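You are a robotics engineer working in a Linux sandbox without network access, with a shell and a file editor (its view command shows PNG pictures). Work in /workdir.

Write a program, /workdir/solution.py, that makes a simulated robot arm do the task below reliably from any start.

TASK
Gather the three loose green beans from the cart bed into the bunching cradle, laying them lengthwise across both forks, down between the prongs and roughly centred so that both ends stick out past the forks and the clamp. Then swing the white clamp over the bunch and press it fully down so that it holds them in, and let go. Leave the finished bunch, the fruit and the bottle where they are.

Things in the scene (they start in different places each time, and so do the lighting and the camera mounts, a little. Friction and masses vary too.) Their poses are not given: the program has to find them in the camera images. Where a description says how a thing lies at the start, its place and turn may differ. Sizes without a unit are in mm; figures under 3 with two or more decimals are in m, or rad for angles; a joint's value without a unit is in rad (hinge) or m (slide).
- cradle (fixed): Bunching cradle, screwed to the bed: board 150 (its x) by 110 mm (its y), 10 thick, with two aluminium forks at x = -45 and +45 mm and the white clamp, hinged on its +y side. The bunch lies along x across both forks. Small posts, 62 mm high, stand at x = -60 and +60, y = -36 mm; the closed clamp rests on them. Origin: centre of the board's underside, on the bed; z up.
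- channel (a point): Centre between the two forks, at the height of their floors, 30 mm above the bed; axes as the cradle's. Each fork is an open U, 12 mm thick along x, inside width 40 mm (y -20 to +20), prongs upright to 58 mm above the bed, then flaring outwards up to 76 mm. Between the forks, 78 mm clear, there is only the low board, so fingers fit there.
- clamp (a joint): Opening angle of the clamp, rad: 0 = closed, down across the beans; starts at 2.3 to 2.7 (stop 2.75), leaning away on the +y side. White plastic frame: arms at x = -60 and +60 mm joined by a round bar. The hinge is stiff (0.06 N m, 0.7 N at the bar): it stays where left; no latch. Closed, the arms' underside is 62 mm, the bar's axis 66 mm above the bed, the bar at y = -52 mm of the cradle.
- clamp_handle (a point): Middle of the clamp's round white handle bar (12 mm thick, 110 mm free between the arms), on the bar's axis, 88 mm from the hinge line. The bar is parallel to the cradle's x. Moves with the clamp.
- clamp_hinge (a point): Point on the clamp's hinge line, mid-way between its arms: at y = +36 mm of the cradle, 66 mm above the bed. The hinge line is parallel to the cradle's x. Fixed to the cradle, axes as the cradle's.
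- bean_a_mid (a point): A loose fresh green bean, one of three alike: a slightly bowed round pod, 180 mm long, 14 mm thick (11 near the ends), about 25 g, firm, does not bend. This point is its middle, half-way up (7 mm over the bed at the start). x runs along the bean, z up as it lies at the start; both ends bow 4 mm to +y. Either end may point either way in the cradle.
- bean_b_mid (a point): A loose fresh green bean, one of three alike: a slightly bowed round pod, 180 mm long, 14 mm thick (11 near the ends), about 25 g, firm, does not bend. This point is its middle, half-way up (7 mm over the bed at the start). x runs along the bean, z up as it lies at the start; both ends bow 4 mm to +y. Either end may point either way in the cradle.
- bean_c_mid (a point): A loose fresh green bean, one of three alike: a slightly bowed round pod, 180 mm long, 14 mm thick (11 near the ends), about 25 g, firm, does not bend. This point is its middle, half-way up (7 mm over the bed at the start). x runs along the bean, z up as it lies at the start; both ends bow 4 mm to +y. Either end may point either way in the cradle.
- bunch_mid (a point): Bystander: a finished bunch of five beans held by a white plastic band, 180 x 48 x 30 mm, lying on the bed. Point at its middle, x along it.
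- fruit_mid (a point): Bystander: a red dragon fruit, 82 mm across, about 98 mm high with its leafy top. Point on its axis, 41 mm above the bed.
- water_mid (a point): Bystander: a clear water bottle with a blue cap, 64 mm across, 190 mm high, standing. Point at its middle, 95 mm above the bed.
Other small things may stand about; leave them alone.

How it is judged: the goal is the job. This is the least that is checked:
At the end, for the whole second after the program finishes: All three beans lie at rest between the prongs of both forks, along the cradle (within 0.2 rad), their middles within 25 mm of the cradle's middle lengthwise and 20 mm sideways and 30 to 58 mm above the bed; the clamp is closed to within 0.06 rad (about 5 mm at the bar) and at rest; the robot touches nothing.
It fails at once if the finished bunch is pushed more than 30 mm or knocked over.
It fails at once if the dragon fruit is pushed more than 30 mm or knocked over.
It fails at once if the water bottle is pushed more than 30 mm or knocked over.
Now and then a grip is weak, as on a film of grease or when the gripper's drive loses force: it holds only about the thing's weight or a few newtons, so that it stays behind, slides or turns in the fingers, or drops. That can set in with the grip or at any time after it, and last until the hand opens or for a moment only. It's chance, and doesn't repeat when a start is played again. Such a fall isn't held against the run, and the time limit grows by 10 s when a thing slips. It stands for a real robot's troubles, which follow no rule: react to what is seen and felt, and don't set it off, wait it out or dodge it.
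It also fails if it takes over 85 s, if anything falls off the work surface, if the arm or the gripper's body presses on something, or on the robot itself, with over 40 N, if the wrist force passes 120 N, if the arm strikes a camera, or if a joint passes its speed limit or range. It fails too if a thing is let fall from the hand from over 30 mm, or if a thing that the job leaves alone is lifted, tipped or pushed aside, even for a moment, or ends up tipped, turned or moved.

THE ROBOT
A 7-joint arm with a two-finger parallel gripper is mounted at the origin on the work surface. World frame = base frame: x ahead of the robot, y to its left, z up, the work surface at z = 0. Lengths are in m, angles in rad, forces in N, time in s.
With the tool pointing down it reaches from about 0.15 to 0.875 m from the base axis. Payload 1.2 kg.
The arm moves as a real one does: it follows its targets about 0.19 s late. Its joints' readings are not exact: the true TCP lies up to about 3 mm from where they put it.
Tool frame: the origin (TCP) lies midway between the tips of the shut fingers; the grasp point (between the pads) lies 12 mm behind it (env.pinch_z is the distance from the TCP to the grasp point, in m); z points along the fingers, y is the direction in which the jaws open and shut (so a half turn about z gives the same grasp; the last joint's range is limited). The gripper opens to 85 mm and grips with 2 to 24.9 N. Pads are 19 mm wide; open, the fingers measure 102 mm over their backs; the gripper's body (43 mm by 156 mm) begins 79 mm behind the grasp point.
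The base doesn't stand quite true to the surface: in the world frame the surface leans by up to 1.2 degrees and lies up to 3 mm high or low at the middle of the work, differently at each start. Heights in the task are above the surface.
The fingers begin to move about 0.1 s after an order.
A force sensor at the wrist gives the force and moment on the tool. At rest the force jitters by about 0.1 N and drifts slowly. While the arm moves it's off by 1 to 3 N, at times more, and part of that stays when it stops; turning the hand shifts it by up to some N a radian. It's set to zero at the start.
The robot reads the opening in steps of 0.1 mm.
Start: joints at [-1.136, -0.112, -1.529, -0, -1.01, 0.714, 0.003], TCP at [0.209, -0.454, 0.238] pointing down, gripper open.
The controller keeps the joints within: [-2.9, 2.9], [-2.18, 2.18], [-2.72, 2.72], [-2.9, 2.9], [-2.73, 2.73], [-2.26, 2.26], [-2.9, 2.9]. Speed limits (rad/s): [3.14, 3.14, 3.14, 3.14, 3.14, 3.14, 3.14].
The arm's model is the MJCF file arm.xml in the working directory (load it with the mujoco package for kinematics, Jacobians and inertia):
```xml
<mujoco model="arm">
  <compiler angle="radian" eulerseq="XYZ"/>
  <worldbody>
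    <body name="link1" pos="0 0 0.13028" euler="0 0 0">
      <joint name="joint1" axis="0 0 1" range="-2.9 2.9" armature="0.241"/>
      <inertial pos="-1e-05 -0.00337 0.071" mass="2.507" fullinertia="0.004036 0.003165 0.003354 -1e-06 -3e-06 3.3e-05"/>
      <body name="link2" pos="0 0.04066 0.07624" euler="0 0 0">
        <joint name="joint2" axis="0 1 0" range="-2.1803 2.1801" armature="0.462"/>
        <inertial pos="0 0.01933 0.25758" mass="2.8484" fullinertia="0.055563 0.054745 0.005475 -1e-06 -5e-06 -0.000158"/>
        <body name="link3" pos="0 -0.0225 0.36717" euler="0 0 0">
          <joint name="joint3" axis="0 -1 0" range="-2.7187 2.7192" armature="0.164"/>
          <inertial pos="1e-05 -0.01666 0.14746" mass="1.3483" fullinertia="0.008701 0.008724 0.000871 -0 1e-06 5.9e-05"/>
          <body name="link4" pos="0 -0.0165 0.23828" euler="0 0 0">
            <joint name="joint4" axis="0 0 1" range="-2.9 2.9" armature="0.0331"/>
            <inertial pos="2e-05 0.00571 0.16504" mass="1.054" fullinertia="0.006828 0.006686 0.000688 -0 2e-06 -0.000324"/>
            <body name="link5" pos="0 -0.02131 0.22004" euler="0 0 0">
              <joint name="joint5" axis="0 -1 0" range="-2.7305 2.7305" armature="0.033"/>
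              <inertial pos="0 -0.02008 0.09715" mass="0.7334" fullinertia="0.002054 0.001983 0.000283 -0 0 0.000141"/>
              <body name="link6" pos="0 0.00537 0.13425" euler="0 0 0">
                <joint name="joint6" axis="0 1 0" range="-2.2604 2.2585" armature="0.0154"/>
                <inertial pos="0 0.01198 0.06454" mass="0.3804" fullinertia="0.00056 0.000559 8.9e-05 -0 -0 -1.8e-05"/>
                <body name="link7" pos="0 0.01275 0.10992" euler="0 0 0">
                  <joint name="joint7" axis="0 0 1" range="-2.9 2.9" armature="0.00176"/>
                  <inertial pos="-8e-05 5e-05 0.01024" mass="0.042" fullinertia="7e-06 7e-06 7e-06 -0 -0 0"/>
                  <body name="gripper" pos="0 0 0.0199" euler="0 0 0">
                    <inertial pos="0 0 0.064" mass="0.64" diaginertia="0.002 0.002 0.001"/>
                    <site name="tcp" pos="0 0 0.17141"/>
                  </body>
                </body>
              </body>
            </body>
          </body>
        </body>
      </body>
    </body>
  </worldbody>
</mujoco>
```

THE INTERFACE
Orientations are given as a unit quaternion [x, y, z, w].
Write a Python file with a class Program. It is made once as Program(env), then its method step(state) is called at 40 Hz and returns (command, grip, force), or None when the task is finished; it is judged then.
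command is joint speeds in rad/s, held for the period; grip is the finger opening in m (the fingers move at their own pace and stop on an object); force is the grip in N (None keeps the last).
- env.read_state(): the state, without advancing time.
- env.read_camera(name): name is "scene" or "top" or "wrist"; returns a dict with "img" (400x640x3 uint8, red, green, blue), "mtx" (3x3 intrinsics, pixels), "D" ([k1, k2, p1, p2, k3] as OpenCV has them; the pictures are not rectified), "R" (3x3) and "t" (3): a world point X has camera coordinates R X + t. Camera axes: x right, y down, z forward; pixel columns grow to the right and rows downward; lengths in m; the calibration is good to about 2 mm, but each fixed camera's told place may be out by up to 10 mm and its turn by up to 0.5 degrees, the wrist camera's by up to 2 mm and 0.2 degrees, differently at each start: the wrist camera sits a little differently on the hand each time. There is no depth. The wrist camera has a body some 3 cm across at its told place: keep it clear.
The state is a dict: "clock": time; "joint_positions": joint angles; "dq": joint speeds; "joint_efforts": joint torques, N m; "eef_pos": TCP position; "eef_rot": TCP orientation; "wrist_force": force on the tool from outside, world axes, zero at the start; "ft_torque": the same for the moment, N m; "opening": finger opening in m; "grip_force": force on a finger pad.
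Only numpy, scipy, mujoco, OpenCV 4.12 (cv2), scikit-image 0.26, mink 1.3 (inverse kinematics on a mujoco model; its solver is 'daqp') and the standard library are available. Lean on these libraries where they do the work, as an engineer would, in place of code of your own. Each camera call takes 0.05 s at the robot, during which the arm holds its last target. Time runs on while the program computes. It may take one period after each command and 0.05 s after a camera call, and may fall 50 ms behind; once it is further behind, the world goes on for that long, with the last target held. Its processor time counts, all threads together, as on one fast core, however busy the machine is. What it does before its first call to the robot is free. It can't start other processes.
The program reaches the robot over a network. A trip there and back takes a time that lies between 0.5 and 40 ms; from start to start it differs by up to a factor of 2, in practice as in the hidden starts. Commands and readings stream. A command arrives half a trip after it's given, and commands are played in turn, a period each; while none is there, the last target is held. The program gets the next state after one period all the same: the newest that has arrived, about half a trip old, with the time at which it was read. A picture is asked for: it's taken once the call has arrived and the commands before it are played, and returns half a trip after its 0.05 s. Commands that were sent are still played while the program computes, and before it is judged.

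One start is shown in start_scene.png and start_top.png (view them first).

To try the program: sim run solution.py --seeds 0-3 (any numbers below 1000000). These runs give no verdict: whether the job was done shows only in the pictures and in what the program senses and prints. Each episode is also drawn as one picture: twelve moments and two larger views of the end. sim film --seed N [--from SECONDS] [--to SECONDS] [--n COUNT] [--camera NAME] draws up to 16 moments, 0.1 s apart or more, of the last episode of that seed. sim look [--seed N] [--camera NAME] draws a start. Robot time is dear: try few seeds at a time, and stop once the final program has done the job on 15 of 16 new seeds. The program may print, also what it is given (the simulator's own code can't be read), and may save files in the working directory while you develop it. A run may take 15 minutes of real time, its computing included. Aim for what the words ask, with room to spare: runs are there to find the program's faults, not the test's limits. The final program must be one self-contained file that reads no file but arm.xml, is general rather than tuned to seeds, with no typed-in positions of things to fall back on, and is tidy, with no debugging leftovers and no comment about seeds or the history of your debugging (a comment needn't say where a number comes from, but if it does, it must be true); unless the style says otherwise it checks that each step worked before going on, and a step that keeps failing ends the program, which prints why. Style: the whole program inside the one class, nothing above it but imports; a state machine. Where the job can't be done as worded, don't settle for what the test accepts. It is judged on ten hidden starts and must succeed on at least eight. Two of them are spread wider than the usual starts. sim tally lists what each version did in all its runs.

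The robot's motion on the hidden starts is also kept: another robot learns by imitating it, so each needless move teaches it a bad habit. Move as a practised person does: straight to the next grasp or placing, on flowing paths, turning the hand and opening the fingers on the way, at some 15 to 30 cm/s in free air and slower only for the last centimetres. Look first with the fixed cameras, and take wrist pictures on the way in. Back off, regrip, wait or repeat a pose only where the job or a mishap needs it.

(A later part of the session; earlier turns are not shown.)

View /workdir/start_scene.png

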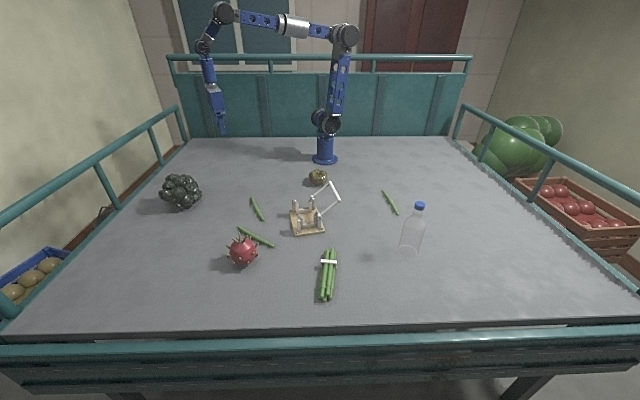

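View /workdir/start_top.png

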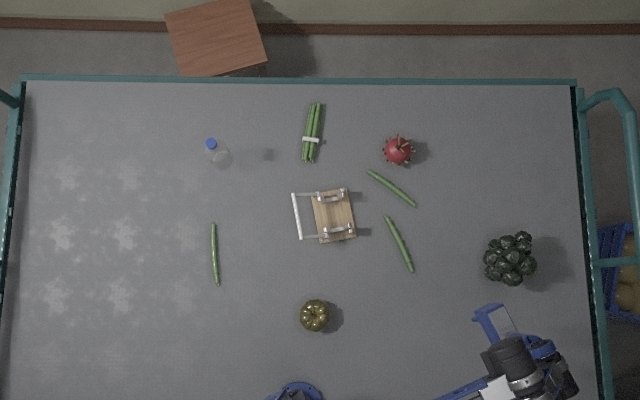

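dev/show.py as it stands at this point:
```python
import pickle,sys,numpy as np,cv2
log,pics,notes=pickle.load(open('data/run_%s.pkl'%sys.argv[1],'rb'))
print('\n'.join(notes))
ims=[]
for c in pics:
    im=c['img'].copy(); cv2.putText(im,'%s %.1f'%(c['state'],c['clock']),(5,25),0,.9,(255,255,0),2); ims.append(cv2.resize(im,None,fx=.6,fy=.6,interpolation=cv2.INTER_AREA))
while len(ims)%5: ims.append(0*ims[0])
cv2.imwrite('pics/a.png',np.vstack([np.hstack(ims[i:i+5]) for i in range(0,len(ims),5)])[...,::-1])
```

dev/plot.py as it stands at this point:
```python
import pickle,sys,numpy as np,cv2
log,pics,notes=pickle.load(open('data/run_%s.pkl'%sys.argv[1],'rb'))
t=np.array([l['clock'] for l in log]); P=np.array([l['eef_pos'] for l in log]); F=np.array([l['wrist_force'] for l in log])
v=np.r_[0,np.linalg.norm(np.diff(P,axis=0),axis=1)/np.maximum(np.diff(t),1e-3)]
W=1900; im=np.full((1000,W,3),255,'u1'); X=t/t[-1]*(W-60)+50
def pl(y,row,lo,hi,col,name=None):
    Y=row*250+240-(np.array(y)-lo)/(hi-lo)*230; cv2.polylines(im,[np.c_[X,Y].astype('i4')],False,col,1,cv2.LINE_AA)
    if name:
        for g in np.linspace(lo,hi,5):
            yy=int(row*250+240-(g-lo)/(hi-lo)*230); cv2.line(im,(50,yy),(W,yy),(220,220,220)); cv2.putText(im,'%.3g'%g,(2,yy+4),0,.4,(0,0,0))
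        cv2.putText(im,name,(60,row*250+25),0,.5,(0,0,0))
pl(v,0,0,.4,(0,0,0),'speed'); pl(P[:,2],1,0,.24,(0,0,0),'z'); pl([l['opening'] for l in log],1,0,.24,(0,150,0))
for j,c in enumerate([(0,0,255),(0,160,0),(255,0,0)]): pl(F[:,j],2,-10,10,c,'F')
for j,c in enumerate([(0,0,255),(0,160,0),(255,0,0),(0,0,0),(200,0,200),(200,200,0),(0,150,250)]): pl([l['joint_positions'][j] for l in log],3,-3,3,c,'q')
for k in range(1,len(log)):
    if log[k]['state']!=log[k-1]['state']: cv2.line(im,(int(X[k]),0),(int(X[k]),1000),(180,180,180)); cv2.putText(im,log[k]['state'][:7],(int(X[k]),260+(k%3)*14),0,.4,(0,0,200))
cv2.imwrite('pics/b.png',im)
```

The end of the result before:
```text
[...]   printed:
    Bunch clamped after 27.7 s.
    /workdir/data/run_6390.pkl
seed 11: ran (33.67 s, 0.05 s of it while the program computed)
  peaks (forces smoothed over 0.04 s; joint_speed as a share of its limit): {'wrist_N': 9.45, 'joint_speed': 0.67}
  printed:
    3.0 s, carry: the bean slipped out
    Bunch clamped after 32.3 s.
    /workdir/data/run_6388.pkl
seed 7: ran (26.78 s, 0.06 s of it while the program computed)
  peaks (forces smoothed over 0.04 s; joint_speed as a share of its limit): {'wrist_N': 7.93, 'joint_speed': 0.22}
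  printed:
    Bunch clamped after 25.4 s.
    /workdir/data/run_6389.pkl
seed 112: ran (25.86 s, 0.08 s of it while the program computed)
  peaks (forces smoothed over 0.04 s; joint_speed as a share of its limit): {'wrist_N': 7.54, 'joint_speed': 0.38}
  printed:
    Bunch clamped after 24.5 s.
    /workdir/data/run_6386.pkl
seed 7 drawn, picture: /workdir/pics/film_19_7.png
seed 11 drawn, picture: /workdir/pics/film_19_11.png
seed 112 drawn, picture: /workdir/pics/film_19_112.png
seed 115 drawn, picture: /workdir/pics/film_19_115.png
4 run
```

```bash
cd /workdir; for r in 6389 6386 6390; do python dev/show.py $r | grep -E "grasp|stance|bar|clamp|swing|let_go|laid|carry|reach"; echo; done; cp pics/a.png pics/c.png; python dev/show.py 6388; python dev/plot.py 6388
```

View /workdir/pics/c.png

View /workdir/pics/a.png

View /workdir/pics/b.png

View /workdir/pics/film_19_115.png

```text
0.00 -> reach_bean err [ 0.1  3.4 -5.2] F [0. 0. 0.] op 84.6
0.00   grasp [ 0.    -0.589  0.   ]
2.76 -> carry err [-1.5  1.5 -2. ] F [0.3 0.2 0.4] op 13.6
2.76   stance [ 0.     -0.1836  0.12  ]
6.62 -> reach_bean err [ 0.  -0.2  0.1] F [-0.4  0.2  0.8] op 16.0
6.62   grasp [ 0.     -0.3272  0.    ]
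7.22   laid True 0.0117
9.78 -> carry err [-0.6 -0.4 -0.9] F [-0.8  0.2  0.2] op 13.6
9.78   stance [ 0.     -0.1952  0.    ]
12.68 -> reach_bean err [0.5 0.5 0.3] F [-0.2  1.2  0.1] op 16.0
12.68   grasp [ 0.     -0.0654  0.    ]
13.28   laid True 0.0117
16.26 -> carry err [-1.   0.5 -1.4] F [-0.7  0.8 -0.1] op 13.6
16.26   stance [ 0.     -0.1951  0.    ]
19.68 -> reach_clamp err [0.4 0.2 0.3] F [-0.8  0.8 -0.1] op 16.0
19.68   bar [ 0.     -0.1946  0.    ]
20.31   laid True 0.0117
20.68   clamp 2.45 2.45
21.32 -> grip_clamp err [0.1 0.4 2.8] F [-0.7  0.5 -0.4] op 40.0
21.72 -> swing err [-0.6 -3.6 -0.6] F [-0.9 -1.1 -2.3] op 11.8
24.29 -> let_go err [ 0.5 -2.9  3.4] F [ 0.5 -1.8  4.7] op 11.5
25.39   clamp 0.00 0.00

0.00 -> reach_bean err [ 0.1  3.4 -5.2] F [0. 0. 0.] op 84.6
0.00   grasp [ 0.     -2.2253  0.    ]
3.48 -> carry err [-0.3  1.2 -1.3] F [ 0.4 -0.8 -0.2] op 13.6
3.48   stance [ 0.     -0.3279  0.12  ]
7.30 -> reach_bean err [ 0.5 -0.3  0.3] F [0.1 0.2 0.5] op 16.2
7.30   grasp [-0.012 -0.589  0.   ]
7.90   laid True 0.0139
10.25 -> carry err [-0.9 -0.2 -1.1] F [-0.2 -0.3  0.7] op 13.8
10.25   stance [ 0.     -0.3398  0.    ]
13.18 -> reach_bean err [0.2 0.2 0.3] F [ 0.2 -0.2  0.2] op 15.8
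13.18   grasp [0. 0. 0.]
13.78   laid True 0.0139
16.25 -> carry err [ 0.4 -2.3  0.4] F [-0.3 -1.3  4.4] op 13.6
16.25   stance [ 0.     -0.3415  0.    ]
19.12 -> reach_clamp err [ 0.2 -0.5  0.1] F [0.1 0.3 0.5] op 16.0
19.12   bar [ 0.     -0.3419  0.    ]
19.75   laid True 0.0139
20.12   clamp 2.39 2.38
20.80 -> grip_clamp err [ 1.1 -2.1  1.4] F [-0.5  0.1 -0.5] op 40.0
21.20 -> swing err [-0.8 -2.4 -0.6] F [ 0.6 -0.8 -1.5] op 11.8
23.38 -> let_go err [ 0.8 -1.3  3.9] F [ 1.1 -1.1  4. ] op 11.8
24.48   clamp 0.00 0.00

0.00 -> reach_bean err [-1.4  2.4 -5.1] F [0. 0. 0.] op 84.6
0.00   grasp [0.     0.9163 0.    ]
3.39 -> carry err [-1.2  1.  -1.7] F [ 1.7 -0.3  0.3] op 13.6
3.39   stance [0.     0.2037 0.12  ]
6.75 -> reach_bean err [ 0.4 -0.9  0.2] F [ 0.5 -0.6 -0.4] op 16.3
6.75   grasp [-0.045   0.3272 -0.8   ]
7.35   laid True 0.0121
9.84 -> carry err [1.7 0.9 1.9] F [-0.7 -1.4  0.3] op 13.2
9.84   stance None
11.59 -> reach_bean err [-0.7  0.4 -0.4] F [-0.8 -1.2 -0.6] op 16.0
11.59   grasp [0.     0.3386 0.    ]
13.86 -> carry err [-0.   0.1 -0.1] F [ 0.6 -0.8 -0.2] op 13.6
13.86   stance [0.     0.2175 0.    ]
16.92 -> reach_bean err [ 0.1 -0.   0.1] F [ 0.6 -0.7 -0.3] op 16.0
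16.92   grasp [ 0.     -1.2435  0.    ]
17.54   laid True 0.0121
19.81 -> carry err [-0.1  0.  -0.4] F [0.  0.3 0.3] op 13.6
19.81   stance [0.     0.2184 0.    ]
22.42 -> reach_clamp err [ 0.4 -1.7 -0. ] F [ 0.6 -0.8 -0. ] op 16.0
22.42   bar [0.   0.22 0.  ]
23.04   laid True 0.0121
23.37   clamp 2.33 2.33
24.05 -> grip_clamp err [ 0.  -1.2  2.3] F [ 0.7 -0.9  0.4] op 40.0
24.45 -> swing err [ 0.4 -1.1 -0.3] F [ 0.9 -1.3 -0.1] op 11.8
26.62 -> let_go err [ 0.3 -0.3  4.2] F [ 1.2 -0.4  5.7] op 11.8
27.73   clamp 0.00 0.07

0.00 -> reach_bean err [ 0.8  2.  -2.8] F [0. 0. 0.] op 84.6
0.00   grasp [ 0.     -0.9817  0.    ]
1.37   bean True [ 0.4138 -0.4417 -0.0022 -1.0152 -0.      0.003 ] z 0.111
1.82   bean True [ 0.4121 -0.4411  0.0045 -1.0218 -0.0009  0.0036] z 0.046
2.27 -> grip_bean err [ 0.6 -0.6  2.4] F [ 0.2 -0.5  0.1] op 33.9
2.60 -> carry err [ 1.4  0.9 -0.1] F [1.9 0.7 4.8] op 13.8
2.60   stance [ 0.     -0.3255  0.12  ]
3.02 -> search err [ -9.  -16.7 -31.7] F [ 0.5 -0.7  0.1] op 4.5
3.98 -> reach_bean err [ 0.4  0.4 -2.9] F [0.4 0.2 0.6] op 20.0
3.98   grasp [ 0.     -0.9817  0.    ]
4.43   bean True [ 0.4023 -0.4327  0.0031 -1.0266  0.0001  0.0039] z 0.119
4.89   bean True [ 0.4024 -0.4327  0.0039 -1.0272  0.      0.0039] z 0.041
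5.40 -> grip_bean err [0.6 0.7 2.1] F [ 0.3 -0.   0.5] op 33.9
5.72 -> carry err [2.7 1.5 0.4] F [1.9 0.2 6. ] op 13.8
5.72   stance [ 0.     -0.3255  0.12  ]
8.18   cradle 1 [ 0.5072  0.09   -0.0042 -0.3322] at [ 0.0003 -0.0453  0.1198]
8.18   held False [-0.0001  0.      0.0046  0.      0.0025  0.0039] [-0.0002  0.0001  0.0044  0.0026  0.0006  0.0038]
8.70   cradle 2 [ 0.5069  0.0896 -0.0039 -0.3335] at [0.0037 0.0069 0.0947]
8.70   held False [-0.0002  0.0001  0.0044  0.0026  0.0006  0.0038] [-0.0002  0.0001  0.0039  0.0035 -0.001   0.0038]
9.30 -> release err [-0.1 -1.3  2.4] F [ 0.1  0.2 -0.4] op 13.6
9.47 -> reach_bean err [ 0.5 -1.4  0.2] F [ 0.5  0.1 -0.3] op 16.0
9.47   grasp [ 0.024 -1.898 -0.6  ]
10.07   laid True 0.0118
11.43   bean True [0.6118 0.2896 0.001  1.2408 0.0002 0.0038] z 0.132
12.08   bean True [ 0.6119  0.2885 -0.      1.2434  0.0012  0.0039] z 0.044
12.62 -> grip_bean err [0.4 2.2 1.4] F [-0.4  0.8  0.2] op 33.9
12.94 -> carry err [ 0.   0.4 -0.1] F [-0.1  1.1  0.4] op 13.8
12.94   stance None
12.94 -> set_aside err [ 0.   0.4 -0.1] F [-0.1  1.1  0.4] op 13.8
14.67 -> reach_bean err [ 1.  -1.4 -0.3] F [-0.3  1.3  0.6] op 16.3
14.67   grasp [0.     1.2434 0.    ]
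17.64   bean True [ 0.5407  0.3658  0.0015 -1.9004 -0.0003 -0.0038] z 0.088
18.10   bean True [ 0.5407  0.3656  0.001  -1.9029 -0.0005 -0.0038] z 0.043
18.60 -> grip_bean err [-0.4 -0.1  2.3] F [0.2 1.4 0. ] op 33.9
18.93 -> carry err [-0.3 -0.2 -0.6] F [0.6 1.2 0.9] op 13.6
18.93   stance [ 0.     -0.3335  0.    ]
20.82   cradle 3 [ 0.5067  0.0889 -0.0048 -0.3348] at [-0.001  -0.0021  0.1476]
20.82   held False [ 0.0003  0.      0.0056  0.     -0.0004  0.0038] [ 0.0001  0.0003  0.0057  0.0034 -0.007   0.0038]
21.68 -> release err [-0.4  0.1  2.8] F [-0.  -0.  -0.3] op 13.6
21.85 -> reach_bean err [0.4 0.1 0.4] F [ 0.3 -0.3  0.6] op 16.0
21.85   grasp [ 0.     -1.2435  0.    ]
22.48   laid True 0.0118
23.18   bean True [ 0.4777 -0.1385  0.0039 -1.2643  0.      0.0038] z 0.093
23.61   bean True [ 0.478  -0.1382  0.0049 -1.2613 -0.0018  0.0038] z 0.046
24.12 -> grip_bean err [-0.3  0.2  2.5] F [0.3 0.3 0.2] op 33.9
24.44 -> carry err [-0.4 -0.  -0.6] F [-0.3  0.3  0.9] op 13.6
24.44   stance [ 0.     -0.3348  0.    ]
25.94   cradle 4 [ 0.5066  0.0889 -0.0058 -0.3349] at [ 0.0008 -0.0081  0.1175]
25.94   held False [ 0.0001  0.      0.0056  0.     -0.0004  0.0038] [-0.0002 -0.0004  0.006  -0.0102 -0.008   0.004 ]
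26.65 -> release err [-0.1 -1.6  2.4] F [ 0.7 -0.5  0.5] op 13.6
26.82 -> reach_clamp err [ 0.7 -1.2  0.3] F [0.8 0.1 0.3] op 16.0
26.82   bar [ 0.     -0.3349  0.    ]
27.45   laid True 0.0118
27.83   clamp 2.41 2.44
28.48 -> grip_clamp err [ 0.6 -1.4  2.1] F [0.2 0.7 0.1] op 40.0
28.88 -> swing err [-1.  -3.8 -0.8] F [ 0.8 -2.7 -2.7] op 11.8
31.18 -> let_go err [ 1.2 -1.3  3.8] F [ 3.9 -1.3  5.6] op 11.8
32.28   clamp 0.00 0.02
32.28 -> done err [-0.2 -1.  -2.6] F [ 0.3 -0.   0.5] op 30.0
```

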